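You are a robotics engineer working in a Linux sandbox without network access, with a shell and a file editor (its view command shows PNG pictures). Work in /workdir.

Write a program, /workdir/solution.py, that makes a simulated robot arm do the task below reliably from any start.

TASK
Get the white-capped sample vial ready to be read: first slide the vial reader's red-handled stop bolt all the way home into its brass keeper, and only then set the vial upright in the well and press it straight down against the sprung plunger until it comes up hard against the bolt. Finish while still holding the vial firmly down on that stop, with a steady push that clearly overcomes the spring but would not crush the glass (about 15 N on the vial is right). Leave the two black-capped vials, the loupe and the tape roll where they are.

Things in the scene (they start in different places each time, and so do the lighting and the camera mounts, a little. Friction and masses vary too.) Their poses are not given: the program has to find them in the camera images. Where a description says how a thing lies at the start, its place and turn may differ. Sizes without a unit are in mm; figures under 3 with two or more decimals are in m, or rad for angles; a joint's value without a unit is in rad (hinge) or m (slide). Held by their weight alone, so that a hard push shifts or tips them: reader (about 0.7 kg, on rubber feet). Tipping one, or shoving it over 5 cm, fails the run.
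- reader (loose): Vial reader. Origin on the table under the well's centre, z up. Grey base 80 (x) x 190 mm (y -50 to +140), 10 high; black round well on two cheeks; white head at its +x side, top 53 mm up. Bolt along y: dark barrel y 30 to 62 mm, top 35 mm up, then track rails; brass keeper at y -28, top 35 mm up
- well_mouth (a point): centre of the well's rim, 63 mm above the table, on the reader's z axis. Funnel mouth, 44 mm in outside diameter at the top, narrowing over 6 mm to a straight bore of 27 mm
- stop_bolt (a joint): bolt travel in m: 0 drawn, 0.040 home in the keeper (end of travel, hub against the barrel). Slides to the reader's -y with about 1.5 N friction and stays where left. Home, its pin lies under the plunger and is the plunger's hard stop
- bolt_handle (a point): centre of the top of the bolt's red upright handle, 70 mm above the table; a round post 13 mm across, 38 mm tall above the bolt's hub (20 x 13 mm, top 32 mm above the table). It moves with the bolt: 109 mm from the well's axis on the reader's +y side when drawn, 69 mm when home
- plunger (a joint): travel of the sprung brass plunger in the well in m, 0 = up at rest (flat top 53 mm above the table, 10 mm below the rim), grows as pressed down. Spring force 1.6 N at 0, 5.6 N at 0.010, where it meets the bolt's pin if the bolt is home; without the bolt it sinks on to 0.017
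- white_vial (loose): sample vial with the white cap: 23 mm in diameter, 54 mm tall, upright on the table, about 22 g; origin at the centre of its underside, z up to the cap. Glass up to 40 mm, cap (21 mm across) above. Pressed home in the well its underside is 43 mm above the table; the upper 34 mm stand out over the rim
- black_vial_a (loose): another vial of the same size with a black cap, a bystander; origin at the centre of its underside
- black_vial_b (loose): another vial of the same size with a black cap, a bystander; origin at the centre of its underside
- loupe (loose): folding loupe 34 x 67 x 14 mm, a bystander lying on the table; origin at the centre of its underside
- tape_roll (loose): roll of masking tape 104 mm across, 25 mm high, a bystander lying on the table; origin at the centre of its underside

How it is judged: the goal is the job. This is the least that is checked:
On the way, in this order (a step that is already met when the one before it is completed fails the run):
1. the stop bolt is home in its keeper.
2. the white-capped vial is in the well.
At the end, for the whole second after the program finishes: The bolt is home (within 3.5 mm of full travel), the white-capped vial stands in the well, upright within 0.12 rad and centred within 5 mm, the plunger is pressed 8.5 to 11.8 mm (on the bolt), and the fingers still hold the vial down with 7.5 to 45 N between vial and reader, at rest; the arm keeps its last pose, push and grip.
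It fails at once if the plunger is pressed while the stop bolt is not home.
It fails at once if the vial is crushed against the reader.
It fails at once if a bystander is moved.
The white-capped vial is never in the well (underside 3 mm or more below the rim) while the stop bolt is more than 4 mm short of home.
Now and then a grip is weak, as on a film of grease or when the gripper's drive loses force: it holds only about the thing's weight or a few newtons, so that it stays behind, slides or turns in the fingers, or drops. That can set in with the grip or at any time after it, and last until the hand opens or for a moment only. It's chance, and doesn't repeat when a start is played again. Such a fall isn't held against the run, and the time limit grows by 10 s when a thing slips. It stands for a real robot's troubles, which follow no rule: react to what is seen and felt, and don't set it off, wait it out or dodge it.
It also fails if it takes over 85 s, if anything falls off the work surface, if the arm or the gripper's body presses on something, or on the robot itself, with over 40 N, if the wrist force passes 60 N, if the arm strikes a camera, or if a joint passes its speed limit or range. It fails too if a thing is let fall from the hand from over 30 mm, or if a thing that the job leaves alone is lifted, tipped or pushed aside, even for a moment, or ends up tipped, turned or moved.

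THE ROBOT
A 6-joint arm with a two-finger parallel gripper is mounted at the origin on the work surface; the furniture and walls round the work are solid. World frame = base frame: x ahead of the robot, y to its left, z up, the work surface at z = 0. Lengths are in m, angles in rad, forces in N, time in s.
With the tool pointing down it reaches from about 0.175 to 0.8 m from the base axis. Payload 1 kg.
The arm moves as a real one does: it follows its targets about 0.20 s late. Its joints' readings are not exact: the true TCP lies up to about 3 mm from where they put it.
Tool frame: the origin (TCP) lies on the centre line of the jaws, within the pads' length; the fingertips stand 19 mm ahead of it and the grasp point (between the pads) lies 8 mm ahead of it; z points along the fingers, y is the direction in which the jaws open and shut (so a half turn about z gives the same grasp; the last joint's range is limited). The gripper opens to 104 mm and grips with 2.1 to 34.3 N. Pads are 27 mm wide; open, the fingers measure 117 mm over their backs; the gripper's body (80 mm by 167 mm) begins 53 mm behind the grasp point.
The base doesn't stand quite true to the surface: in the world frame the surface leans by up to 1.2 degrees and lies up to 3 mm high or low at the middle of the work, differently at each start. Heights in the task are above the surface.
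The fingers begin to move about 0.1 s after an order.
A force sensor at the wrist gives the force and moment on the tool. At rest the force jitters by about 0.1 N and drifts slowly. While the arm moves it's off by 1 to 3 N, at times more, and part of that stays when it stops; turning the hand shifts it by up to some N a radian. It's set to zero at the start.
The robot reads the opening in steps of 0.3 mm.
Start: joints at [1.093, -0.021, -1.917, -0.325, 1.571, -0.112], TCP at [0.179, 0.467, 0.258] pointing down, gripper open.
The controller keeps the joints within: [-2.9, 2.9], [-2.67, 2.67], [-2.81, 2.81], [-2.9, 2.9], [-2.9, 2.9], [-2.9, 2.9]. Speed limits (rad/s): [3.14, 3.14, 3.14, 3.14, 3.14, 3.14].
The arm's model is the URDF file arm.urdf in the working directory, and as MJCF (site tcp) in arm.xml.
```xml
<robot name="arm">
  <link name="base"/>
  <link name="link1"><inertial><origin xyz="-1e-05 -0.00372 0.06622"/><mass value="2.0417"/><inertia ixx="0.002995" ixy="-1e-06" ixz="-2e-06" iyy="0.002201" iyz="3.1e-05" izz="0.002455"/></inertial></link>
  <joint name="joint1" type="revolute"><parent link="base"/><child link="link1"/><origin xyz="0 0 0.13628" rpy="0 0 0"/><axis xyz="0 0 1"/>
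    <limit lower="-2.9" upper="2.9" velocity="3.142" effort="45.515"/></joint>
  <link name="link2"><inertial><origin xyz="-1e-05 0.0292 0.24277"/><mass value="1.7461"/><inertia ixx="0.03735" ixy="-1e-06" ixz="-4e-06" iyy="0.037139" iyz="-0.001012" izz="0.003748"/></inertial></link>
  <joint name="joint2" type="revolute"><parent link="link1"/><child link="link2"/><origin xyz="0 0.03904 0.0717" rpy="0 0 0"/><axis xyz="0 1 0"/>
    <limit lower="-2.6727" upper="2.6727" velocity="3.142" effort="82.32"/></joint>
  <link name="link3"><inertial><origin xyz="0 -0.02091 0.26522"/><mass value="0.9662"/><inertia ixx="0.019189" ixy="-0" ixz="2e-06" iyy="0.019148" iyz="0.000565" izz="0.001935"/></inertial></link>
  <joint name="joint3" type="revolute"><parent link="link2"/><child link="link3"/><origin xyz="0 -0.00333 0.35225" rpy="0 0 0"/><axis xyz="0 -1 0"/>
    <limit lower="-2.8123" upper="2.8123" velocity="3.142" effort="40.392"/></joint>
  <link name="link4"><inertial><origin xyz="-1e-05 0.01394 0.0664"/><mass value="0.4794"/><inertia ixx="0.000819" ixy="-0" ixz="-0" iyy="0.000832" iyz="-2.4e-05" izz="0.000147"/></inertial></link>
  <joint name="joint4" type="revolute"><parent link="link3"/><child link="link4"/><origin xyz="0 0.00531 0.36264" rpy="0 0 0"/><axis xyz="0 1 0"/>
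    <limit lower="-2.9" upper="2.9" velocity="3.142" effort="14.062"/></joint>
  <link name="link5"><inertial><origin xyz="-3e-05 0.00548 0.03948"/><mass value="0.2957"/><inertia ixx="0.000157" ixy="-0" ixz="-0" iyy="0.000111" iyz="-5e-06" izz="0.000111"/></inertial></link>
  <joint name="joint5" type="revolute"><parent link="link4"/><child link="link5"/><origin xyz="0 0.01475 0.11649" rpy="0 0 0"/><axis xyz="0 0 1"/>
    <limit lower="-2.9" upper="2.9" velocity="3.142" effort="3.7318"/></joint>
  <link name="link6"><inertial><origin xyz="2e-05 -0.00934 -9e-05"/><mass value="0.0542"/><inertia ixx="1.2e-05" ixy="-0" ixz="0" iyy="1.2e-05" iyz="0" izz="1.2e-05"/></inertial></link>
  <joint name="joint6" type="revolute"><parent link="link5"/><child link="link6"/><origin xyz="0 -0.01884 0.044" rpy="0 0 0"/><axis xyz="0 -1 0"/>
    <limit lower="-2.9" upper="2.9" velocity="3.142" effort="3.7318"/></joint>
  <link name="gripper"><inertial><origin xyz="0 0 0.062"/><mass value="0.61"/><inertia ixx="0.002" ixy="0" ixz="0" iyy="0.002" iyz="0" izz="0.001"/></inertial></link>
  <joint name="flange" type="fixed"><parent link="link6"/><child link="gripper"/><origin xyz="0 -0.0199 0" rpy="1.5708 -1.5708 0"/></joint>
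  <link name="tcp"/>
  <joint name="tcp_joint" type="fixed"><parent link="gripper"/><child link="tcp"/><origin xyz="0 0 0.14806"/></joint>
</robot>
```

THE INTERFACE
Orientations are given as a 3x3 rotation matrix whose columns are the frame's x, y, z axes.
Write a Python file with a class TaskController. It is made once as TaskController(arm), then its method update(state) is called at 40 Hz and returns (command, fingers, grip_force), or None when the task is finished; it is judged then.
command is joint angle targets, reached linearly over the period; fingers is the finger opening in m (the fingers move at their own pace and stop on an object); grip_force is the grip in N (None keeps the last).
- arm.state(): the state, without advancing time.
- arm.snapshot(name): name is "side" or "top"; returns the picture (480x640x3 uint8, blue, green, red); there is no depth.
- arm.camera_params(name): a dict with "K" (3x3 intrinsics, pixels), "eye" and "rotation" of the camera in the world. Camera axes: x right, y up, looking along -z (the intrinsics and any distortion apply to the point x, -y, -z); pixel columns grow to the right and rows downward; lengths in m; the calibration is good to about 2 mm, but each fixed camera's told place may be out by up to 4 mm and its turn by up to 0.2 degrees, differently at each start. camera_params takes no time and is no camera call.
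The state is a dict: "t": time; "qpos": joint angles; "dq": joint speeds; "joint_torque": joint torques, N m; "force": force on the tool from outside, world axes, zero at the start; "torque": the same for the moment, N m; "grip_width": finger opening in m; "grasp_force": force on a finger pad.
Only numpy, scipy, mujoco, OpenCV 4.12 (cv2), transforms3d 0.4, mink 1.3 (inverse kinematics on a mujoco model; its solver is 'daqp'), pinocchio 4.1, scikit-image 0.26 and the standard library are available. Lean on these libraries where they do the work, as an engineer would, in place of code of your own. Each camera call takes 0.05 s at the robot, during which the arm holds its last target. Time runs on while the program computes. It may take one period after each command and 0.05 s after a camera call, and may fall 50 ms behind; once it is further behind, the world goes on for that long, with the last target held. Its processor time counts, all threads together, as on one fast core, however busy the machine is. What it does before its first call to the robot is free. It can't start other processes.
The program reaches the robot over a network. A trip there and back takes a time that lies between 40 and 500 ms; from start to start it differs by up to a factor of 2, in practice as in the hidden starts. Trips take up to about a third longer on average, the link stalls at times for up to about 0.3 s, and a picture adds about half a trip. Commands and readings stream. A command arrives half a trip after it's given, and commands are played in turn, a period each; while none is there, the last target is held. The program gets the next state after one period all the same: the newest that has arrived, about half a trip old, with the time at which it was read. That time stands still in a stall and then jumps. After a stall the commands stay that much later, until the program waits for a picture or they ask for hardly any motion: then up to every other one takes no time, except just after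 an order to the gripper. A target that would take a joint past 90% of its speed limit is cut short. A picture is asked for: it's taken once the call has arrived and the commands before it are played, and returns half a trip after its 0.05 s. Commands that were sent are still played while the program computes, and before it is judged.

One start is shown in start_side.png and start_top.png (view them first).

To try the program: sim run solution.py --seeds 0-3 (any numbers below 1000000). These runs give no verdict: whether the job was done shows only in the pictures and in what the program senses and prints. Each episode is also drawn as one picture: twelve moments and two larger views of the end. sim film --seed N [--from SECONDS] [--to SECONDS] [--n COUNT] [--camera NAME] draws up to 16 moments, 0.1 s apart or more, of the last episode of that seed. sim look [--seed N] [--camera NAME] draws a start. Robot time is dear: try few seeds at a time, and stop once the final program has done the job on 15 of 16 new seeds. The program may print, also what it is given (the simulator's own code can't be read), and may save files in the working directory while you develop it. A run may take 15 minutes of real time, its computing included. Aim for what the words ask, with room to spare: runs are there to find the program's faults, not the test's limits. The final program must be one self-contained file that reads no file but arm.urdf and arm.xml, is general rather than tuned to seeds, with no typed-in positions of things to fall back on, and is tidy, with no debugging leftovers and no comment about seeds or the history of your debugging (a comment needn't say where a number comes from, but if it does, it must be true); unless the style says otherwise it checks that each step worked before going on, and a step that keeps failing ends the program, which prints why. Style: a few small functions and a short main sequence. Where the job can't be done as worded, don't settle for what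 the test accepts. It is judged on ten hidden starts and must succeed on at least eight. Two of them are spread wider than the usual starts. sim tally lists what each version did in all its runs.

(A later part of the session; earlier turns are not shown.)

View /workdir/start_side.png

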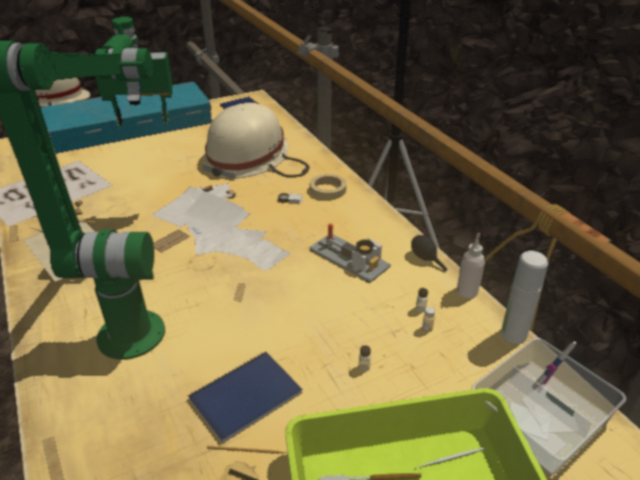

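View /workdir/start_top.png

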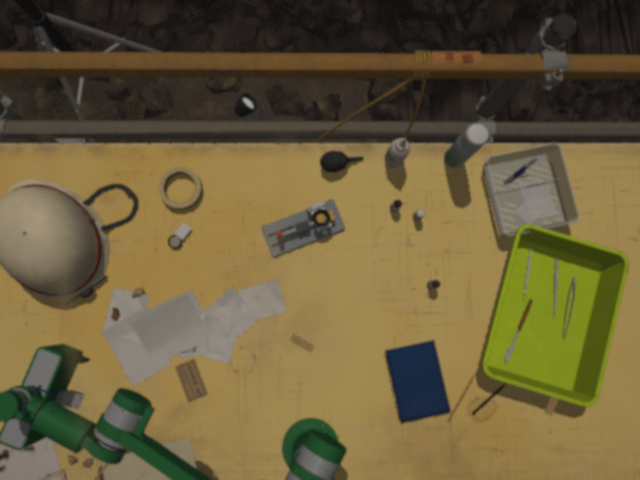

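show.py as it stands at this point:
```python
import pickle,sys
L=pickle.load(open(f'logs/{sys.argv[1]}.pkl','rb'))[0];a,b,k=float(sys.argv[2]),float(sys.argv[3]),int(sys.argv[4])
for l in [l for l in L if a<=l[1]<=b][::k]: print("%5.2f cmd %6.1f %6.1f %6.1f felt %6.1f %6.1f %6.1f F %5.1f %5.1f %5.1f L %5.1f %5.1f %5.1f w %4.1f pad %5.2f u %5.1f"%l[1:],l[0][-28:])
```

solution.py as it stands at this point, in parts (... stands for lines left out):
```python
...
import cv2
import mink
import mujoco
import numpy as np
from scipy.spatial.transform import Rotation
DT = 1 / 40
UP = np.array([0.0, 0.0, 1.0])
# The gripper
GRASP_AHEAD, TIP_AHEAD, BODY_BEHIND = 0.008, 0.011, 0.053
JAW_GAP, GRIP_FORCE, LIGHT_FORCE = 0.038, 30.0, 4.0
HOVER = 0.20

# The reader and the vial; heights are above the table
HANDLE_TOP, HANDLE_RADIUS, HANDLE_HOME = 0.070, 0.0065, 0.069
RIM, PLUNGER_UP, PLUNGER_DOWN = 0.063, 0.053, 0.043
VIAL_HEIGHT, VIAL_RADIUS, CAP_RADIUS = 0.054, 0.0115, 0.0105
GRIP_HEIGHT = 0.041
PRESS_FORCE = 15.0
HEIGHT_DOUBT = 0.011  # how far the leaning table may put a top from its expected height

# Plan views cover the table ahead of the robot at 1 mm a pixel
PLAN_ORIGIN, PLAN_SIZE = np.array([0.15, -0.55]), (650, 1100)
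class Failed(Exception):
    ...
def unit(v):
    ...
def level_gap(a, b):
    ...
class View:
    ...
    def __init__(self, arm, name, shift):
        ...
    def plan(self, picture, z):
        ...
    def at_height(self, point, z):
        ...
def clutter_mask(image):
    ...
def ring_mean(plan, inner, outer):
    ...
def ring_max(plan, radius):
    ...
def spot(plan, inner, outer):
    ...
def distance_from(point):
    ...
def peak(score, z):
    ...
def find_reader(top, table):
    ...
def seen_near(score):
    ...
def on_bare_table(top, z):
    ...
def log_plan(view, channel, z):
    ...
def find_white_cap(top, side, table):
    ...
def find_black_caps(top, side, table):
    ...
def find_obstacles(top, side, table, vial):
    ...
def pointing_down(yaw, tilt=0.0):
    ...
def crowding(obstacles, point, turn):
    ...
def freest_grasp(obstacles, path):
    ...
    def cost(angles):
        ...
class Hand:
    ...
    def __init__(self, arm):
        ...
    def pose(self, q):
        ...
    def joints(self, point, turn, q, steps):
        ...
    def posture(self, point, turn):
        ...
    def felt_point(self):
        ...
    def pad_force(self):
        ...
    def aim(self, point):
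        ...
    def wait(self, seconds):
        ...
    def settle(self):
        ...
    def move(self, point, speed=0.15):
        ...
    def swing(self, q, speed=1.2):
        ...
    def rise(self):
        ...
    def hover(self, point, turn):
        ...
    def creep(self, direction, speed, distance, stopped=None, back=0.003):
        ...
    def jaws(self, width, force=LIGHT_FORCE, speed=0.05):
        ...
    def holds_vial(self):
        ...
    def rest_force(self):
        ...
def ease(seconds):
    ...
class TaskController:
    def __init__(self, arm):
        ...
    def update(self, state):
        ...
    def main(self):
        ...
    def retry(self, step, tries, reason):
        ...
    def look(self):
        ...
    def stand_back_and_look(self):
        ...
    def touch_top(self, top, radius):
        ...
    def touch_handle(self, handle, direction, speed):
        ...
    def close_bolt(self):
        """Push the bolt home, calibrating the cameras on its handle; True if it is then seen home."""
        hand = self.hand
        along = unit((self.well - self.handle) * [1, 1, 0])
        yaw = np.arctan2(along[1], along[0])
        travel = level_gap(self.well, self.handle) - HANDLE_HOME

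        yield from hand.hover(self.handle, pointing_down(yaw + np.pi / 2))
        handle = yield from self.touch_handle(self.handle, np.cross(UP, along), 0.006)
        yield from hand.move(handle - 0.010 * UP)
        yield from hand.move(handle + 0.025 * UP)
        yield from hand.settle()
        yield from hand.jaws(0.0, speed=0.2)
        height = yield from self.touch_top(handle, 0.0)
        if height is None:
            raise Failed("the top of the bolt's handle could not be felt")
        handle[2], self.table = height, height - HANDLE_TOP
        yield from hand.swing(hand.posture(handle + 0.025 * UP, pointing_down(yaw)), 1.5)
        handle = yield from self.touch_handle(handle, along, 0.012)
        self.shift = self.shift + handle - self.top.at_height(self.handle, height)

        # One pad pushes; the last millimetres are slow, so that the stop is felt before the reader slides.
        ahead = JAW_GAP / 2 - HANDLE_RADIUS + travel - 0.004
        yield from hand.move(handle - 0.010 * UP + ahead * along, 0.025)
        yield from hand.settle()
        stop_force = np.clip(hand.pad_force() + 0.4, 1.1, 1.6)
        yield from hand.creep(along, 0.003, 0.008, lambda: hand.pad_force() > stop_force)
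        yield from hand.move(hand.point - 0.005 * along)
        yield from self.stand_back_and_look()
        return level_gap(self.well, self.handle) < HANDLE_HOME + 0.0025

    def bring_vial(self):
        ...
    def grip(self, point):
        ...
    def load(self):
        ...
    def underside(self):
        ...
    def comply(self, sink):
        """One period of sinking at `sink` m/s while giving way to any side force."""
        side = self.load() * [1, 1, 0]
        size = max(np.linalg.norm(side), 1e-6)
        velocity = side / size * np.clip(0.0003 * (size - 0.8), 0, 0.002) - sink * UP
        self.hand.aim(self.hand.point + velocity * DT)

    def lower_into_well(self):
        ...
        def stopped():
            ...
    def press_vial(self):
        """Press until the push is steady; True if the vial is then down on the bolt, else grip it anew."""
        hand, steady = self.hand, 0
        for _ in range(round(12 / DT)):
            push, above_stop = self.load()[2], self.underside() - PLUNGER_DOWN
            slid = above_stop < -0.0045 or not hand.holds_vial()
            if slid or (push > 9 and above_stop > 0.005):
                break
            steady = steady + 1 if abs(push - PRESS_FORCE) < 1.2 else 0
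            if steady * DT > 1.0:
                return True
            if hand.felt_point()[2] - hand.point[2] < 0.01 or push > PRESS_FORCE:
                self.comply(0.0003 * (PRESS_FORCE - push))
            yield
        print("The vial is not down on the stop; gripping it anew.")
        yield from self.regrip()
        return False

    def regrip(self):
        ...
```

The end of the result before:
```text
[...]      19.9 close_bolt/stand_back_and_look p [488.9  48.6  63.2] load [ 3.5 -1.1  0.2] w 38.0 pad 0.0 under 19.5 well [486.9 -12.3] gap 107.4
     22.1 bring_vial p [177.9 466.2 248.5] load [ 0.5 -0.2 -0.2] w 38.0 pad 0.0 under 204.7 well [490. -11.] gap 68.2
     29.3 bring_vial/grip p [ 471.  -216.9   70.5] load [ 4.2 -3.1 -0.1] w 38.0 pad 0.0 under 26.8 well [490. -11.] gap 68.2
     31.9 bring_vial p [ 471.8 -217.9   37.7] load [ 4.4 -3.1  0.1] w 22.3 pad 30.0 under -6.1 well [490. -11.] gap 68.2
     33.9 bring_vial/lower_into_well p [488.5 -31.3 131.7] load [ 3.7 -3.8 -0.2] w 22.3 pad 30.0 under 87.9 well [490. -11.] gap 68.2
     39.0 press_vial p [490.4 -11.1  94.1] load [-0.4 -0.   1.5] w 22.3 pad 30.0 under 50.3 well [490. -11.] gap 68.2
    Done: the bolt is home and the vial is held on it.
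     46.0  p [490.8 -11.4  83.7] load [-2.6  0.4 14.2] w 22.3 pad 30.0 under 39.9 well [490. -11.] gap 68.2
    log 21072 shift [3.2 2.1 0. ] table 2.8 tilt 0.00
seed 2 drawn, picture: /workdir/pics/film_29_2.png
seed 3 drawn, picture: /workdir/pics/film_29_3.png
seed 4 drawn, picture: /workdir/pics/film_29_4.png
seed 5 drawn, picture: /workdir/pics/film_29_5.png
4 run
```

```bash
cd /workdir; python show.py 60900 14.5 20.2 4 | cut -c1-75,96-; python show.py 21072 37.5 46 12;  python show.py 28052 36 51 16; python show.py 59978 17 20.5 6| cut -c1-75,96-
```

```text
14.51 cmd  501.4   74.1   62.7 felt  500.5   70.4   62.8 F  -0.9   0.2  -1.3 w 38.0 pad  0.77 u  19.0 bolt/touch_handle/creep/wait
14.61 cmd  501.4   74.0   62.7 felt  500.4   70.3   62.8 F  -1.7  -0.5   0.0 w 38.0 pad  0.19 u  19.0 close_bolt/move
14.71 cmd  501.1   73.0   62.7 felt  500.3   71.5   62.8 F  -2.1  -0.8  -0.2 w 38.0 pad  0.00 u  19.1 close_bolt/move
14.81 cmd  500.7   71.2   62.7 felt  500.8   72.5   63.2 F  -2.4  -1.0  -0.2 w 38.0 pad  0.00 u  19.5 close_bolt/move
14.91 cmd  500.2   68.7   62.7 felt  501.0   72.8   63.2 F  -2.5  -1.1  -0.0 w 38.0 pad  0.00 u  19.4 close_bolt/move
15.00 cmd  499.5   65.7   62.7 felt  501.0   72.8   63.1 F  -2.5  -0.9  -0.0 w 38.0 pad  0.00 u  19.4 close_bolt/move
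15.11 cmd  498.7   62.4   62.7 felt  501.2   71.5   63.1 F  -2.9  -0.7   0.1 w 38.0 pad  0.00 u  19.4 close_bolt/move
15.21 cmd  497.9   58.8   62.7 felt  501.0   69.9   62.8 F  -1.4   1.2  -0.1 w 38.0 pad  0.85 u  19.0 close_bolt/move
15.31 cmd  497.1   55.2   62.7 felt  500.2   67.2   62.7 F  -1.2   0.6   0.3 w 38.0 pad  0.83 u  19.0 close_bolt/move
15.41 cmd  496.2   51.7   62.7 felt  499.3   63.5   62.7 F  -0.4   0.3   0.1 w 38.0 pad  0.83 u  19.0 close_bolt/move
15.51 cmd  495.5   48.4   62.7 felt  498.4   59.7   62.7 F  -0.9   0.7  -0.2 w 38.0 pad  0.82 u  19.0 close_bolt/move
15.60 cmd  494.8   45.5   62.7 felt  497.5   56.2   62.7 F  -0.8   0.2  -0.4 w 38.0 pad  0.82 u  18.9 close_bolt/move
15.70 cmd  494.3   43.2   62.7 felt  496.5   52.7   62.6 F  -0.4   0.3  -0.3 w 38.0 pad  0.82 u  18.9 close_bolt/move
15.81 cmd  493.9   41.6   62.7 felt  495.6   49.1   62.6 F  -0.8   0.7  -0.6 w 38.0 pad  0.80 u  18.9 close_bolt/move
15.90 cmd  493.8   40.8   62.7 felt  495.0   46.5   62.6 F  -0.4   0.8  -0.7 w 38.0 pad  0.80 u  18.9 close_bolt/move
16.01 cmd  493.7   40.8   62.7 felt  494.3   43.9   62.6 F  -0.7  -0.0  -0.6 w 38.0 pad  0.78 u  18.8 close_bolt/settle
16.11 cmd  493.7   40.8   62.7 felt  493.9   42.3   62.6 F  -1.2   0.3  -0.8 w 38.0 pad  0.77 u  18.8 close_bolt/settle
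16.21 cmd  493.7   40.8   62.7 felt  493.7   41.4   62.6 F  -0.7   0.2  -1.0 w 38.0 pad  0.76 u  18.8 close_bolt/settle
16.31 cmd  493.7   40.5   62.7 felt  493.6   41.1   62.6 F  -0.8   0.2  -0.8 w 38.0 pad  0.75 u  18.8 close_bolt/creep
16.41 cmd  493.6   40.2   62.7 felt  493.6   40.9   62.6 F  -0.8   0.2  -1.2 w 38.0 pad  0.75 u  18.8 close_bolt/creep
16.51 cmd  493.5   39.9   62.7 felt  493.6   40.8   62.6 F  -0.7   0.2  -1.2 w 38.0 pad  0.75 u  18.8 close_bolt/creep
16.61 cmd  493.5   39.6   62.7 felt  493.5   40.6   62.6 F  -0.9   0.4  -1.3 w 38.0 pad  0.75 u  18.8 close_bolt/creep
16.71 cmd  493.4   39.3   62.7 felt  493.5   40.3   62.6 F  -1.0   0.2  -1.4 w 38.0 pad  0.75 u  18.8 close_bolt/creep
16.79 cmd  493.3   39.0   62.7 felt  493.4   40.1   62.6 F  -1.1   0.1  -1.4 w 38.0 pad  0.75 u  18.8 close_bolt/creep
16.79 cmd  493.3   38.7   62.7 felt  493.4   40.1   62.6 F  -1.1   0.1  -1.4 w 38.0 pad  0.75 u  18.8 close_bolt/creep
17.01 cmd  493.2   38.5   62.7 felt  493.3   39.5   62.6 F  -1.2   0.2  -1.6 w 38.0 pad  0.75 u  18.8 close_bolt/creep
17.11 cmd  493.1   38.2   62.7 felt  493.2   39.3   62.6 F  -1.3   0.4  -1.7 w 38.0 pad  0.75 u  18.8 close_bolt/creep
17.21 cmd  493.1   37.9   62.7 felt  493.2   39.0   62.6 F  -1.6   0.4  -1.8 w 38.0 pad  0.76 u  18.8 close_bolt/creep
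17.31 cmd  493.0   37.6   62.7 felt  493.1   38.6   62.6 F  -1.5   0.4  -1.7 w 38.0 pad  0.76 u  18.8 close_bolt/creep
17.40 cmd  492.9   37.3   62.7 felt  493.0   38.3   62.6 F  -1.7   0.4  -1.8 w 38.0 pad  0.75 u  18.8 close_bolt/creep
17.51 cmd  492.9   37.0   62.7 felt  492.9   38.0   62.6 F  -1.6   0.3  -2.0 w 38.0 pad  0.75 u  18.8 close_bolt/creep
17.61 cmd  492.8   36.7   62.7 felt  492.9   37.7   62.6 F  -1.4   0.6  -2.1 w 38.0 pad  0.91 u  18.8 close_bolt/creep
17.71 cmd  492.7   36.4   62.7 felt  492.8   37.6   62.6 F  -1.4   0.6  -2.3 w 38.0 pad  1.03 u  18.8 close_bolt/creep
17.81 cmd  492.7   36.1   62.7 felt  492.7   37.4   62.6 F  -1.6   1.1  -2.1 w 38.0 pad  1.06 u  18.8 close_bolt/creep
17.91 cmd  492.6   35.8   62.7 felt  492.6   37.1   62.6 F  -1.8   1.0  -2.1 w 38.0 pad  1.07 u  18.8 close_bolt/creep
18.00 cmd  492.5   35.5   62.7 felt  492.6   36.8   62.6 F  -1.8   1.1  -2.1 w 38.0 pad  1.07 u  18.8 close_bolt/creep
18.11 cmd  492.5   35.2   62.7 felt  492.5   36.3   62.6 F  -1.9   1.2  -2.1 w 38.0 pad  1.06 u  18.8 close_bolt/creep
18.21 cmd  492.4   34.9   62.7 felt  492.4   36.0   62.6 F  -1.8   1.1  -2.1 w 38.0 pad  1.05 u  18.8 close_bolt/creep
18.31 cmd  492.3   34.7   62.7 felt  492.4   35.6   62.6 F  -1.8   1.3  -2.0 w 38.0 pad  1.02 u  18.8 close_bolt/creep
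18.41 cmd  492.3   34.4   62.7 felt  492.3   35.3   62.6 F  -1.9   1.4  -2.1 w 38.0 pad  1.04 u  18.9 close_bolt/creep
18.50 cmd  492.2   34.1   62.7 felt  492.4   35.0   62.7 F  -1.9   1.7  -2.2 w 38.0 pad  1.07 u  19.0 close_bolt/creep
18.61 cmd  492.1   33.8   62.7 felt  492.3   34.7   62.7 F  -2.1   1.3  -2.2 w 38.0 pad  1.04 u  19.0 close_bolt/creep
18.71 cmd  492.1   33.5   62.7 felt  492.3   34.4   62.7 F  -1.9   1.3  -2.1 w 38.0 pad  1.04 u  19.0 close_bolt/creep
18.81 cmd  492.0   33.2   62.7 felt  492.2   34.1   62.7 F  -1.9   1.3  -2.1 w 38.0 pad  1.03 u  19.0 close_bolt/creep
18.90 cmd  491.9   32.9   62.7 felt  492.1   33.8   62.7 F  -1.9   1.3  -2.3 w 38.0 pad  1.02 u  19.0 close_bolt/creep
18.97 cmd  491.9   32.6   62.7 felt  492.1   33.6   62.7 F  -1.9   1.5  -2.3 w 38.0 pad  1.02 u  19.0 close_bolt/creep
18.97 cmd  491.8   32.3   62.7 felt  492.1   33.6   62.7 F  -1.9   1.5  -2.3 w 38.0 pad  1.02 u  19.0 close_bolt/creep
19.21 cmd  491.9   32.7   62.7 felt  492.0   33.0   62.7 F  -2.0   1.4  -2.3 w 38.0 pad  1.01 u  19.0 close_bolt/move
19.30 cmd  492.2   34.2   62.7 felt  492.0   33.0   62.8 F  -1.8   1.5  -2.4 w 38.0 pad  1.11 u  19.0 close_bolt/move
19.41 cmd  492.6   36.0   62.7 felt  491.9   32.7   62.8 F  -1.9   1.3  -2.5 w 38.0 pad  1.02 u  19.0 close_bolt/move
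19.51 cmd  492.9   37.1   62.7 felt  491.9   32.5   62.8 F  -1.8   1.2  -2.4 w 38.0 pad  1.00 u  19.0 close_bolt/move
19.60 cmd  492.9   37.1   67.5 felt  491.9   32.5   62.8 F  -2.3   1.2  -1.9 w 38.0 pad  0.95 u  19.0 tand_back_and_look/rise/move
19.71 cmd  492.9   37.1   85.6 felt  491.9   32.6   62.9 F  -2.5  -0.2  -0.6 w 38.0 pad  0.35 u  19.1 tand_back_and_look/rise/move
19.81 cmd  492.9   37.1  112.5 felt  492.4   33.4   63.3 F  -2.3  -0.8  -0.0 w 38.0 pad  0.00 u  19.6 tand_back_and_look/rise/move
19.90 cmd  492.9   37.1  142.8 felt  492.5   34.7   63.8 F  -2.7  -0.8  -0.6 w 38.0 pad  0.00 u  20.1 tand_back_and_look/rise/move
20.01 cmd  492.9   37.1  171.0 felt  492.1   35.8   70.3 F  -2.7  -2.0  -0.6 w 38.0 pad  0.00 u  26.5 tand_back_and_look/rise/move
20.10 cmd  492.9   37.1  191.9 felt  492.6   36.1   84.4 F  -2.6  -0.9  -0.7 w 38.0 pad  0.00 u  40.6 tand_back_and_look/rise/move
37.50 cmd  490.0  -11.0  100.3 felt  490.0  -11.0  102.8 F   4.2  -3.3  -0.1 L  -0.1  -0.1   0.2 w 22.3 pad 29.97 u  59.0 g_vial/lower_into_well/creep
37.80 cmd  490.0  -11.0   98.2 felt  490.0  -11.0  101.5 F   4.2  -3.3  -0.1 L  -0.0  -0.1   0.2 w 22.3 pad 29.97 u  57.8 g_vial/lower_into_well/creep
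38.10 cmd  490.0  -11.0   96.1 felt  490.0  -11.0   99.5 F   4.2  -3.0  -0.1 L  -0.0   0.2   0.2 w 22.3 pad 29.97 u  55.7 g_vial/lower_into_well/creep
38.40 cmd  490.0  -11.0   94.0 felt  490.0  -11.0   97.4 F   4.1  -3.3  -0.4 L  -0.2  -0.1  -0.1 w 22.3 pad 29.97 u  53.6 g_vial/lower_into_well/creep
38.70 cmd  490.0  -11.0   92.6 felt  490.0  -11.0   95.3 F   4.2  -3.4  -0.3 L  -0.1  -0.2   0.0 w 22.3 pad 29.97 u  51.5 g_vial/lower_into_well/creep
39.00 cmd  490.0  -11.0   92.3 felt  490.4  -11.0   93.8 F   3.8  -3.2   1.3 L  -0.4  -0.0   1.6 w 22.3 pad 29.98 u  50.0 press_vial
39.30 cmd  490.0  -11.0   91.2 felt  490.4  -11.0   92.7 F   4.3  -3.2   1.9 L   0.0   0.0   2.2 w 22.3 pad 29.98 u  48.9 press_vial
39.60 cmd  490.0  -11.0   90.0 felt  490.3  -11.0   91.6 F   4.6  -3.0   2.5 L   0.3   0.2   2.8 w 22.3 pad 29.99 u  47.8 press_vial
39.90 cmd  490.0  -11.0   89.0 felt  490.2  -11.0   90.4 F   4.5  -3.1   3.0 L   0.2   0.1   3.3 w 22.3 pad 29.99 u  46.6 press_vial
40.20 cmd  490.0  -11.0   87.9 felt  490.2  -11.0   89.2 F   4.6  -3.2   3.3 L   0.4   0.1   3.7 w 22.3 pad 29.99 u  45.5 press_vial
40.50 cmd  490.0  -11.0   86.9 felt  490.2  -11.0   88.2 F   4.8  -3.3   4.0 L   0.5  -0.0   4.3 w 22.3 pad 29.99 u  44.4 press_vial
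40.80 cmd  490.0  -11.0   86.0 felt  490.2  -11.0   87.2 F   4.8  -3.1   4.4 L   0.6   0.1   4.7 w 22.3 pad 30.00 u  43.4 press_vial
41.10 cmd  490.0  -11.0   85.1 felt  490.1  -11.0   86.2 F   4.7  -3.0   4.9 L   0.4   0.2   5.2 w 22.3 pad 30.00 u  42.4 press_vial
41.40 cmd  490.0  -11.0   84.2 felt  490.1  -11.0   85.3 F   5.0  -2.8   5.1 L   0.7   0.4   5.4 w 22.3 pad 30.00 u  41.5 press_vial
41.69 cmd  490.0  -11.0   83.4 felt  490.2  -11.0   84.5 F   4.8  -2.9   5.7 L   0.5   0.4   6.0 w 22.3 pad 30.01 u  40.7 press_vial
42.00 cmd  490.0  -11.0   82.7 felt  490.4  -11.1   84.2 F   2.8  -2.6   8.7 L  -1.5   0.6   9.0 w 22.3 pad 30.00 u  40.4 press_vial
42.30 cmd  489.9  -10.9   82.2 felt  490.8  -11.3   84.1 F   2.0  -2.7   9.8 L  -2.3   0.5  10.1 w 22.3 pad 30.01 u  40.3 press_vial
42.60 cmd  489.7  -10.9   81.9 felt  490.9  -11.4   84.0 F   1.0  -2.7  11.2 L  -3.2   0.5  11.5 w 22.3 pad 30.01 u  40.2 press_vial
42.90 cmd  489.4  -10.9   81.6 felt  491.0  -11.4   83.9 F   0.8  -2.7  11.8 L  -3.4   0.6  12.1 w 22.3 pad 30.01 u  40.1 press_vial
43.20 cmd  489.2  -10.8   81.3 felt  490.9  -11.4   83.9 F   0.8  -2.7  12.2 L  -3.4   0.6  12.5 w 22.3 pad 30.01 u  40.1 press_vial
43.50 cmd  489.0  -10.8   81.1 felt  490.9  -11.4   83.8 F   1.1  -2.7  12.4 L  -3.2   0.5  12.7 w 22.3 pad 30.01 u  40.1 press_vial
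43.80 cmd  488.8  -10.8   80.9 felt  490.9  -11.4   83.8 F   1.1  -2.6  12.6 L  -3.1   0.6  12.9 w 22.3 pad 30.01 u  40.0 press_vial
44.10 cmd  488.6  -10.7   80.8 felt  490.9  -11.4   83.8 F   1.2  -2.7  12.9 L  -3.0   0.5  13.2 w 22.3 pad 30.01 u  40.0 press_vial
44.40 cmd  488.4  -10.7   80.6 felt  490.8  -11.4   83.8 F   1.4  -2.9  13.1 L  -2.8   0.4  13.4 w 22.3 pad 30.01 u  40.0 press_vial
44.70 cmd  488.2  -10.7   80.5 felt  490.8  -11.4   83.7 F   1.7  -2.8  13.3 L  -2.6   0.5  13.7 w 22.3 pad 30.01 u  40.0 press_vial
45.00 cmd  488.0  -10.7   80.4 felt  490.8  -11.4   83.7 F   1.8  -2.9  13.4 L  -2.5   0.3  13.7 w 22.3 pad 30.01 u  39.9 press_vial
45.30 cmd  487.9  -10.6   80.3 felt  490.8  -11.4   83.7 F   1.9  -2.8  13.6 L  -2.3   0.4  14.0 w 22.3 pad 30.01 u  39.9 press_vial
45.60 cmd  487.8  -10.6   80.2 felt  490.8  -11.4   83.7 F   1.8  -2.8  13.7 L  -2.5   0.4  14.0 w 22.3 pad 30.01 u  39.9 press_vial
45.90 cmd  487.6  -10.6   80.1 felt  490.8  -11.4   83.7 F   1.8  -2.8  13.9 L  -2.4   0.4  14.2 w 22.3 pad 30.01 u  39.9 press_vial
36.02 cmd  569.3   47.4  109.1 felt  569.3   47.4  111.2 F  -0.3   4.3  -1.1 L  -0.1  -0.1   0.2 w 22.3 pad 30.00 u  67.0 g_vial/lower_into_well/creep
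36.41 cmd  569.3   47.4  106.3 felt  569.3   47.4  108.4 F  -0.3   4.5  -1.2 L  -0.0   0.2   0.1 w 22.3 pad 30.00 u  64.2 g_vial/lower_into_well/creep
36.82 cmd  569.3   47.4  103.5 felt  569.3   47.4  105.6 F  -0.5   4.6  -1.2 L  -0.2   0.2   0.2 w 22.3 pad 30.00 u  61.4 g_vial/lower_into_well/creep
37.22 cmd  569.3   47.4  100.7 felt  569.4   47.4  103.0 F  -0.8   4.3  -0.7 L  -0.6  -0.1   0.6 w 22.3 pad 30.00 u  58.8 g_vial/lower_into_well/creep
37.61 cmd  569.3   47.4   98.4 felt  569.2   47.3  100.7 F  -0.7   4.0  -1.4 L  -0.5  -0.3  -0.1 w 22.3 pad 30.00 u  56.5 g_vial/lower_into_well/creep
38.02 cmd  569.3   47.4   99.5 felt  570.1   47.2  100.4 F  -3.2   3.1   5.0 L  -3.0  -1.3   6.3 w 22.3 pad 30.00 u  56.2 l/lower_into_well/creep/wait
38.41 cmd  569.3   47.4   99.5 felt  570.2   47.1  100.3 F  -2.5   2.7   6.0 L  -2.3  -1.6   7.3 w 22.3 pad 30.01 u  56.2 l/lower_into_well/rest_force
38.82 cmd  568.1   46.6  101.4 felt  569.9   47.1  100.4 F  -1.4   2.9   3.2 L  -1.2  -1.5   4.5 w 22.3 pad 30.00 u  56.2 ng_vial/lower_into_well/move
39.22 cmd  568.0   46.6  101.5 felt  567.8   47.3  100.6 F   0.1   4.4   0.2 L   0.3   0.0   1.5 w 22.3 pad 30.00 u  56.4 _vial/lower_into_well/settle
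39.62 cmd  568.0   46.6   98.7 felt  567.6   47.0  100.7 F  -0.0   4.7  -1.4 L   0.2   0.4  -0.0 w 22.3 pad 30.00 u  56.5 g_vial/lower_into_well/creep
40.02 cmd  568.0   46.6   95.9 felt  568.0   46.4   98.1 F  -0.5   4.4  -1.1 L  -0.3   0.0   0.2 w 22.3 pad 30.00 u  53.9 g_vial/lower_into_well/creep
40.42 cmd  568.0   46.6   93.1 felt  568.3   46.3   95.9 F  -0.9   3.8   0.5 L  -0.7  -0.5   1.8 w 22.3 pad 30.00 u  51.7 g_vial/lower_into_well/creep
40.82 cmd  568.0   46.6   92.4 felt  568.3   46.3   93.9 F  -0.9   3.2   1.5 L  -0.7  -1.1   2.8 w 22.3 pad 30.00 u  49.7 press_vial
41.22 cmd  568.0   46.5   91.0 felt  568.3   46.3   92.4 F  -0.8   2.9   1.9 L  -0.6  -1.4   3.2 w 22.3 pad 30.00 u  48.3 press_vial
41.61 cmd  568.0   46.4   89.6 felt  568.2   46.3   91.0 F  -0.5   2.8   2.5 L  -0.3  -1.6   3.8 w 22.3 pad 30.00 u  46.9 press_vial
42.02 cmd  567.9   46.3   88.4 felt  568.2   46.3   89.6 F  -0.5   2.7   3.3 L  -0.3  -1.7   4.6 w 22.3 pad 30.01 u  45.5 press_vial
42.42 cmd  567.9   46.2   87.2 felt  568.1   46.3   88.3 F  -0.4   2.8   4.0 L  -0.2  -1.6   5.3 w 22.3 pad 30.01 u  44.2 press_vial
42.82 cmd  567.9   46.1   86.0 felt  568.1   46.3   87.2 F  -0.2   2.7   4.5 L   0.1  -1.6   5.8 w 22.3 pad 30.01 u  43.0 press_vial
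43.22 cmd  567.9   46.0   85.0 felt  568.3   46.3   86.4 F  -1.5   2.8   5.6 L  -1.2  -1.6   6.9 w 22.3 pad 30.01 u  42.2 press_vial
43.62 cmd  567.7   45.9   84.2 felt  568.6   46.2   86.2 F  -3.1   3.0   7.9 L  -2.9  -1.4   9.2 w 22.3 pad 30.01 u  42.0 press_vial
44.02 cmd  567.4   45.8   83.5 felt  568.7   46.1   86.1 F  -3.5   2.9   8.9 L  -3.2  -1.4  10.2 w 22.3 pad 30.01 u  41.9 press_vial
44.42 cmd  567.1   45.7   83.0 felt  568.7   46.1   86.0 F  -3.6   3.1   9.6 L  -3.4  -1.3  10.9 w 22.3 pad 30.01 u  41.9 press_vial
44.82 cmd  566.8   45.6   82.5 felt  568.8   46.0   86.0 F  -3.5   3.3  10.0 L  -3.3  -1.1  11.3 w 22.3 pad 30.01 u  41.8 press_vial
45.22 cmd  566.5   45.5   82.1 felt  568.7   46.0   86.0 F  -3.5   3.2   9.9 L  -3.3  -1.1  11.2 w 22.3 pad 30.01 u  41.8 press_vial
45.62 cmd  566.2   45.4   81.7 felt  568.7   46.0   86.0 F  -3.3   3.4  10.3 L  -3.1  -1.0  11.6 w 22.3 pad 30.01 u  41.8 press_vial
46.02 cmd  565.9   45.3   81.3 felt  568.7   46.0   85.9 F  -3.4   3.3  10.7 L  -3.1  -1.0  12.0 w 22.3 pad 30.02 u  41.8 press_vial
46.42 cmd  565.7   45.2   81.0 felt  568.6   46.0   85.9 F  -3.1   3.5  11.0 L  -2.9  -0.8  12.3 w 22.3 pad 30.02 u  41.7 press_vial
46.82 cmd  565.4   45.1   80.7 felt  568.6   45.9   85.9 F  -2.9   3.7  11.2 L  -2.6  -0.7  12.5 w 22.3 pad 30.02 u  41.7 press_vial
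47.22 cmd  565.2   45.1   80.4 felt  568.6   45.9   85.8 F  -2.7   3.6  11.4 L  -2.5  -0.7  12.7 w 22.3 pad 30.02 u  41.7 press_vial
47.62 cmd  565.0   45.0   80.1 felt  568.5   45.9   85.8 F  -2.7   3.6  11.6 L  -2.4  -0.7  13.0 w 22.3 pad 30.02 u  41.6 press_vial
48.02 cmd  564.8   44.9   79.9 felt  568.5   45.9   85.8 F  -2.4   3.8  11.8 L  -2.2  -0.6  13.1 w 22.3 pad 30.02 u  41.6 press_vial
48.42 cmd  564.7   44.9   79.7 felt  568.5   45.9   85.8 F  -2.1   3.7  12.1 L  -1.9  -0.7  13.4 w 22.3 pad 30.02 u  41.6 press_vial
48.82 cmd  564.5   44.8   79.5 felt  568.5   45.9   85.8 F  -2.2   4.0  12.2 L  -2.0  -0.4  13.5 w 22.3 pad 30.02 u  41.6 press_vial
49.22 cmd  564.4   44.8   79.3 felt  568.4   45.9   85.7 F  -2.0   3.9  12.4 L  -1.8  -0.5  13.7 w 22.3 pad 30.02 u  41.6 press_vial
49.62 cmd  564.3   44.8   79.2 felt  568.4   45.9   85.7 F  -1.9   3.9  12.5 L  -1.6  -0.4  13.8 w 22.3 pad 30.02 u  41.6 press_vial
50.02 cmd  564.2   44.8   79.0 felt  568.4   45.9   85.7 F  -1.9   4.1  12.7 L  -1.6  -0.3  14.0 w 22.3 pad 30.02 u  41.5 press_vial
50.42 cmd  564.1   44.7   78.9 felt  568.4   45.9   85.7 F  -1.8   3.9  12.7 L  -1.5  -0.4  14.0 w 22.3 pad 30.02 u  41.5 press_vial
17.01 cmd  419.9   98.5   59.3 felt  415.8  107.3   59.1 F  -1.7  -0.1   0.5 w 38.0 pad  0.83 u  18.8 close_bolt/move
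17.15 cmd  421.3   95.0   59.3 felt  417.8  102.6   59.1 F  -1.5   0.2  -0.1 w 38.0 pad  0.83 u  18.8 close_bolt/move
17.30 cmd  422.2   93.0   59.3 felt  419.6   98.4   59.1 F  -1.7  -0.5  -0.3 w 38.0 pad  0.81 u  18.8 close_bolt/move
17.46 cmd  422.4   92.5   59.3 felt  421.1   95.0   59.1 F  -1.8  -0.4  -0.6 w 38.0 pad  0.79 u  18.8 close_bolt/settle
17.61 cmd  422.4   92.5   59.3 felt  421.9   93.2   59.1 F  -1.8  -0.2  -0.6 w 38.0 pad  0.77 u  18.8 close_bolt/settle
17.76 cmd  422.5   92.3   59.3 felt  422.1   92.6   59.1 F  -1.5  -0.3  -0.7 w 38.0 pad  0.76 u  18.8 close_bolt/creep
17.91 cmd  422.7   91.9   59.3 felt  422.2   92.5   59.1 F  -1.8  -0.2  -1.0 w 38.0 pad  0.76 u  18.8 close_bolt/creep
18.06 cmd  422.8   91.5   59.3 felt  422.5   92.2   59.2 F  -1.3  -0.2  -1.4 w 38.0 pad  0.76 u  18.9 close_bolt/creep
18.21 cmd  423.0   91.1   59.3 felt  422.6   91.8   59.2 F  -1.0  -0.3  -1.3 w 38.0 pad  0.76 u  18.9 close_bolt/creep
18.36 cmd  423.2   90.7   59.3 felt  422.8   91.4   59.2 F  -1.0  -0.2  -1.3 w 38.0 pad  0.76 u  18.9 close_bolt/creep
18.50 cmd  423.4   90.3   59.3 felt  422.9   91.0   59.2 F  -1.0  -0.4  -1.4 w 38.0 pad  0.76 u  18.9 close_bolt/creep
18.65 cmd  423.5   89.8   59.3 felt  423.3   90.7   59.4 F  -0.8  -0.2  -1.5 w 38.0 pad  0.76 u  19.1 close_bolt/creep
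18.80 cmd  423.7   89.4   59.3 felt  423.5   90.3   59.4 F  -1.0  -0.1  -1.5 w 38.0 pad  0.76 u  19.1 close_bolt/creep
18.96 cmd  423.9   89.0   59.3 felt  423.6   89.8   59.4 F  -0.9  -0.0  -1.3 w 38.0 pad  0.76 u  19.1 close_bolt/creep
19.11 cmd  424.1   88.6   59.3 felt  423.8   89.4   59.4 F  -1.0  -0.1  -1.3 w 38.0 pad  0.76 u  19.1 close_bolt/creep
19.26 cmd  424.2   88.2   59.3 felt  424.0   89.0   59.4 F  -1.2  -0.2  -1.0 w 38.0 pad  0.76 u  19.1 close_bolt/creep
19.41 cmd  424.4   87.8   59.3 felt  424.1   88.6   59.4 F  -1.2  -0.3  -0.9 w 38.0 pad  0.76 u  19.1 close_bolt/creep
19.55 cmd  424.6   87.4   59.3 felt  424.2   88.4   59.4 F  -1.5   0.2  -0.6 w 38.0 pad  1.08 u  19.0 close_bolt/creep
19.71 cmd  423.0   91.1   59.3 felt  424.3   88.4   59.3 F  -2.3   0.9   0.1 w 38.0 pad  1.57 u  19.0 close_bolt/creep/wait
19.86 cmd  422.8   91.5   59.3 felt  424.3   88.5   59.4 F  -0.1  -0.7  -0.6 w 38.0 pad  0.37 u  19.1 close_bolt/move
20.00 cmd  421.8   93.9   59.3 felt  424.3   89.3   59.6 F   0.5  -0.8   0.1 w 38.0 pad  0.00 u  19.3 close_bolt/move
20.16 cmd  421.1   95.7   59.3 felt  424.1   90.8   59.8 F   0.4  -1.3  -0.5 w 38.0 pad  0.00 u  19.5 close_bolt/move
20.30 cmd  421.0   95.7   71.2 felt  423.0   92.2   59.7 F   0.2  -1.2  -0.6 w 38.0 pad  0.00 u  19.4 tand_back_and_look/rise/move
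20.46 cmd  421.0   95.7  107.4 felt  421.3   94.4   62.1 F   0.7  -1.4  -1.1 w 38.0 pad  0.00 u  21.8 tand_back_and_look/rise/move
```

```bash
cd /workdir; python - <<'E'
s=open('solution.py').read()
s=s.replace('''        stop_force = np.clip(hand.pad_force() + 0.4, 1.1, 1.6)
        yield from hand.creep(along, 0.003, 0.008, lambda: hand.pad_force() > stop_force)
''','''        sliding = max(hand.pad_force(), BOLT_FRICTION / 2)
        stop = yield from hand.creep(along, 0.003, 0.007, lambda: hand.pad_force() > sliding + 0.12)
''').replace("< HANDLE_HOME + 0.0025","< HANDLE_HOME + (0.0015 if stop is None else 0.003)")
s=s.replace("RIM, PLUNGER_UP,","BOLT_FRICTION = 1.5\nRIM, PLUNGER_UP,",1)
s=s.replace("0.0003 * (size - 0.8), 0, 0.002","0.0005 * (size - 0.8), 0, 0.002").replace("0.0003 * (PRESS_FORCE - push)","0.00042 * (PRESS_FORCE - push)").replace("steady * DT > 1.0","steady * DT > 0.8")
open('solution.py','w').write(s)
E
cat solution.py logtail.py drop.py > dev.py; sim run dev.py --seeds 6-9
```

```text
seed 6: ran (71.81 s, 2.42 s of it while the program computed)
  peaks (forces smoothed over 0.04 s; joint_speed as a share of its limit): {'wrist_N': 8.25, 'joint_speed': 0.67}
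  printed:
      0.0 close_bolt p [176.6 465.6 246.8] load [0. 0. 0.] w 103.9 pad 0.0 under 205.8 well [533.2  -5.8] gap 99.0
     19.1 close_bolt/stand_back_and_look p [517.2  53.9  64.8] load [ 2.4 -2.8  0.1] w 38.0 pad 0.0 under 19.6 well [533.2  -5.8] gap 99.0
     21.5 bring_vial p [177.3 465.1 246.5] load [-0.1  0.2  0.3] w 38.0 pad 0.0 under 201.2 well [534.3  -2.5] gap 68.7
     28.5 bring_vial/grip p [ 550.8 -245.2   75.6] load [ 1.9 -1.   0.1] w 38.0 pad 0.0 under 30.3 well [534.3  -2.5] gap 68.7
     31.1 bring_vial p [ 551.3 -245.7   42.7] load [ 1.8 -1.2  0.4] w 22.3 pad 30.0 under -2.5 well [534.3  -2.5] gap 68.7
    INJECT drop 32.4083
    The vial is not in the hand; looking for it again.
     34.5 bring_vial/stand_back_and_look p [534.3  -2.5 133.2] load [ 2.  -1.3  0.4] w 37.6 pad 0.0 under 88.0 well [534.3  -2.5] gap 68.7
     36.6 bring_vial p [177.4 465.4 246.9] load [-0.1 -0.  -0.1] w 38.0 pad 0.0 under 201.7 well [534.3  -2.6] gap 68.7
    The vial is not in the hand; looking for it again.
     45.1 bring_vial/stand_back_and_look p [536.8 -66.5  64. ] load [0.  0.5 1.5] w 37.3 pad 0.0 under 18.7 well [534.3  -2.6] gap 68.7
     47.8 bring_vial p [177.2 465.3 246.7] load [0.1 0.  0. ] w 38.0 pad 0.0 under 201.5 well [534.3  -2.5] gap 68.6
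    The vial is not in the hand; looking for it again.
     56.2 bring_vial/stand_back_and_look p [536.6 -66.5  64. ] load [-0.1  0.4  1.5] w 38.0 pad 0.0 under 18.8 well [534.3  -2.5] gap 68.6
     58.8 bring_vial p [177.2 465.3 246.7] load [-0.3  0.2  0.1] w 38.0 pad 0.0 under 201.5 well [534.3  -2.5] gap 68.7
    The vial is not in the hand; looking for it again.
     67.3 bring_vial/stand_back_and_look p [536.8 -66.5  64. ] load [0.  0.6 1.4] w 38.0 pad 0.0 under 18.8 well [534.3  -2.5] gap 68.7
    Stopped: the vial could not be brought to the well
     69.9  p [177.2 465.3 246.7] load [ 0.1  0.4 -0. ] w 38.0 pad 0.0 under 201.5 well [534.4  -2.5] gap 68.7
    log 19700 shift [1.7 3.2 0. ] table 4.2 tilt 0.01
seed 7: ran (70.31 s, 2.4 s of it while the program computed)
  peaks (forces smoothed over 0.04 s; joint_speed as a share of its limit): {'wrist_N': 4.98, 'joint_speed': 0.68}
  printed:
      0.0 close_bolt p [179.1 465.9 248. ] load [0. 0. 0.] w 103.9 pad 0.0 under 207.0 well [411.7 119.1] gap 105.3
     17.9 close_bolt/stand_back_and_look p [428.8 178.4  67.1] load [-1.1 -3.6 -0.2] w 38.0 pad 0.0 under 19.2 well [411.7 119.1] gap 105.3
     19.9 bring_vial p [179.9 465.5 247.9] load [ 0.1  0.2 -0.2] w 38.0 pad 0.0 under 200.1 well [412.4 121.6] gap 67.6
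     27.8 bring_vial/grip p [ 536.5 -345.9   73. ] load [-3.7 -3.5  0.3] w 38.0 pad 0.0 under 25.1 well [412.4 121.6] gap 67.6
     30.4 bring_vial p [ 538.7 -349.1   36.6] load [-3.9 -3.   0.7] w 22.3 pad 30.0 under -11.3 well [412.4 121.6] gap 67.6
    INJECT drop 31.7833
    The vial is not in the hand; looking for it again.
     35.5 bring_vial/stand_back_and_look p [412.4 121.6 135.9] load [-3.9 -3.6  0.4] w 38.0 pad 0.0 under 88.0 well [412.4 121.6] gap 67.6
     37.8 bring_vial p [179.6 465.5 248. ] load [ 0.2  0.1 -0.4] w 38.0 pad 0.0 under 200.1 well [412.4 121.6] gap 67.6
    The vial is not in the hand; looking for it again.
     45.7 bring_vial/stand_back_and_look p [161.3 536.   66.6] load [-2.3  1.6 -1.1] w 38.0 pad 0.0 under 18.8 well [412.4 121.6] gap 67.6
     47.6 bring_vial p [178.9 466.2 248.2] load [ 0.3  0.2 -0.4] w 38.0 pad 0.0 under 200.4 well [412.4 121.8] gap 67.5
    The vial is not in the hand; looking for it again.
     56.1 bring_vial/stand_back_and_look p [ 459.5 -247.1   62.9] load [ 0.3 -0.3 -0.3] w 38.0 pad 0.0 under 15.0 well [412.4 121.8] gap 67.5
     58.9 bring_vial p [179.9 465.5 247.9] load [ 0.  -0.1 -0.3] w 38.0 pad 0.0 under 200.0 well [412.4 121.7] gap 67.5
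    The vial is not in the hand; looking for it again.
     66.7 bring_vial/stand_back_and_look p [161.9 536.2  66.6] load [-2.3  1.5 -1.2] w 38.0 pad 0.0 under 18.8 well [412.4 121.7] gap 67.5
    Stopped: the vial could not be brought to the well
     68.6  p [178.9 466.3 248.3] load [-0.1 -0.2 -0. ] w 38.0 pad 0.0 under 200.4 well [412.4 121.7] gap 67.5
    log 56741 shift [1.1 3.1 0. ] table 6.9 tilt 0.01
seed 8: ran (83.6 s, 1.81 s of it while the program computed)
  peaks (forces smoothed over 0.04 s; joint_speed as a share of its limit): {'wrist_N': 14.97, 'joint_speed': 0.67}
  printed:
      0.0 close_bolt p [177.1 466.6 248.7] load [0. 0. 0.] w 103.9 pad 0.0 under 207.7 well [509.8 108.1] gap 100.6
     19.5 close_bolt/stand_back_and_look p [476.7 159.3  61.9] load [-2.2  3.1  0.3] w 38.0 pad 0.0 under 19.3 well [509.8 108.1] gap 100.6
     21.5 bring_vial p [177.9 466.1 248.3] load [ 0.1  0.1 -0.2] w 38.0 pad 0.0 under 205.7 well [512.4 110.9] gap 69.1
     28.3 bring_vial/grip p [ 534.8 -323.1   75. ] load [ 3.7 11.3 -0.2] w 37.6 pad 0.0 under 32.5 well [512.4 110.9] gap 69.1
     30.9 bring_vial p [ 534.9 -323.3   42.3] load [ 3.8 11.1 -0.1] w 23.0 pad 0.8 under -0.3 well [512.4 110.9] gap 69.1
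    The vial is not in the hand; looking for it again.
     32.7 bring_vial/stand_back_and_look p [ 534.9 -323.3  130.5] load [ 3.6 11.2 -0.3] w 38.0 pad 0.0 under 88.0 well [512.4 110.9] gap 69.1
     35.0 bring_vial p [177.8 466.8 249.2] load [ 0.2  0.1 -0. ] w 38.0 pad 0.0 under 206.6 well [512.4 110.9] gap 69.1
     41.8 bring_vial/grip p [ 533.3 -322.1   75. ] load [ 3.8 11.4 -0.4] w 38.0 pad 0.0 under 32.5 well [512.4 110.9] gap 69.1
     44.3 bring_vial p [ 533.4 -322.3   42.3] load [ 4.2 11.2  0.1] w 22.3 pad 30.0 under -0.3 well [512.4 110.9] gap 69.1
    INJECT drop 45.6667
    The vial is not in the hand; looking for it again.
     49.0 bring_vial/stand_back_and_look p [512.5 110.9 130.5] load [ 3.9 11.  -0.4] w 38.0 pad 0.0 under 88.0 well [512.4 110.9] gap 69.1
     51.4 bring_vial p [177.3 466.5 248.4] load [0.4 0.2 0. ] w 38.0 pad 0.0 under 205.9 well [512.4 111. ] gap 69.1
     58.1 bring_vial/grip p [ 529.  -249.1   74.8] load [ 1.9 10.6 -0.2] w 37.6 pad 0.0 under 32.3 well [512.4 111. ] gap 69.1
     60.7 bring_vial p [ 529.2 -249.2   42.1] load [ 2.3 11.   0. ] w 22.6 pad 6.0 under -0.5 well [512.4 111. ] gap 69.1
     63.7 bring_vial/lower_into_well p [512.8  87.7 130.9] load [ 2.5 10.6 -0.4] w 22.6 pad 6.0 under 88.3 well [512.4 111. ] gap 69.1
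     68.6 press_vial p [512.6 111.   92.9] load [0.  0.  0.8] w 22.6 pad 6.0 under 50.3 well [512.4 111. ] gap 69.1
    The vial is not down on the stop; gripping it anew.
     70.7 press_vial/regrip p [512.6 111.   81. ] load [-0.4  0.1  2.7] w 22.3 pad 30.0 under 38.4 well [512.4 111. ] gap 69.1
     73.2 press_vial/regrip/grip p [512.4 110.9  88.2] load [-0.  0. -0.] w 38.0 pad 0.0 under 45.7 well [512.4 111. ] gap 69.1
     75.5 press_vial p [512.4 110.9  95.5] load [ 0.  -0.3  0.1] w 22.3 pad 30.0 under 53.0 well [512.4 111. ] gap 69.1
    Done: the bolt is home and the vial is held on it.
     82.2  p [512.7 110.8  84.5] load [-1.5 -0.4 14.4] w 22.3 pad 30.0 under 42.0 well [512.4 111. ] gap 69.1
    log 15929 shift [2.8 2.9 0. ] table 1.5 tilt 0.00
seed 9: ran (69.81 s, 2.4 s of it while the program computed)
  peaks (forces smoothed over 0.04 s; joint_speed as a share of its limit): {'wrist_N': 5.48, 'joint_speed': 0.67}
  printed:
      0.0 close_bolt p [177.1 466.6 248. ] load [0. 0. 0.] w 103.9 pad 0.0 under 207.0 well [583.   46.8] gap 101.2
     18.7 close_bolt/stand_back_and_look p [579.8 104.4  59.1] load [-2.4 -2.8 -0. ] w 38.0 pad 0.0 under 19.2 well [583.   46.8] gap 101.2
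     20.8 bring_vial p [178.  466.8 248.2] load [ 0.1 -0.2 -0.3] w 38.0 pad 0.0 under 208.4 well [580.7  47.8] gap 68.3
     26.9 bring_vial/grip p [ 406.8 -151.4   76.1] load [-4.2 -2.3 -0.3] w 38.0 pad 0.0 under 36.3 well [580.7  47.8] gap 68.3
     29.5 bring_vial p [ 406.6 -151.    43.2] load [-4.2 -2.5 -0.1] w 22.3 pad 30.0 under 3.4 well [580.7  47.8] gap 68.3
    INJECT drop 30.7333
    The vial is not in the hand; looking for it again.
     33.0 bring_vial/stand_back_and_look p [580.7  47.6 127.8] load [-4.1 -2.6 -0.2] w 38.0 pad 0.0 under 88.0 well [580.7  47.8] gap 68.3
     35.0 bring_vial p [177.8 467.  248.2] load [ 0.1 -0.3 -0.4] w 38.0 pad 0.0 under 208.4 well [580.7  47.8] gap 68.3
    The vial is not in the hand; looking for it again.
     43.5 bring_vial/stand_back_and_look p [485.2 -55.   58.6] load [-0.4 -1.  -0.4] w 38.0 pad 0.0 under 18.8 well [580.7  47.8] gap 68.3
     46.0 bring_vial p [177.3 466.4 248.2] load [-0.  -0.4 -0.2] w 38.0 pad 0.0 under 208.4 well [580.6  47.8] gap 68.3
    The vial is not in the hand; looking for it again.
     54.4 bring_vial/stand_back_and_look p [485.2 -55.1  58.6] load [-0.6 -0.9 -0.5] w 38.0 pad 0.0 under 18.8 well [580.6  47.8] gap 68.3
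     56.8 bring_vial p [177.3 466.4 248.2] load [-0.3 -0.3 -0.4] w 38.0 pad 0.0 under 208.4 well [580.6  47.8] gap 68.3
    The vial is not in the hand; looking for it again.
     65.4 bring_vial/stand_back_and_look p [485.2 -55.1  58.6] load [-0.4 -1.  -0.3] w 38.0 pad 0.0 under 18.8 well [580.6  47.8] gap 68.3
    Stopped: the vial could not be brought to the well
     68.0  p [177.3 466.4 248.1] load [-0.3 -0.2 -0.5] w 38.0 pad 0.0 under 208.3 well [580.6  47.8] gap 68.3
    log 65372 shift [-2.5  0.9  0. ] table -1.2 tilt 0.01
seed 6 drawn, picture: /workdir/pics/film_33_6.png
seed 7 drawn, picture: /workdir/pics/film_33_7.png
seed 8 drawn, picture: /workdir/pics/film_33_8.png
seed 9 drawn, picture: /workdir/pics/film_33_9.png
4 run
```

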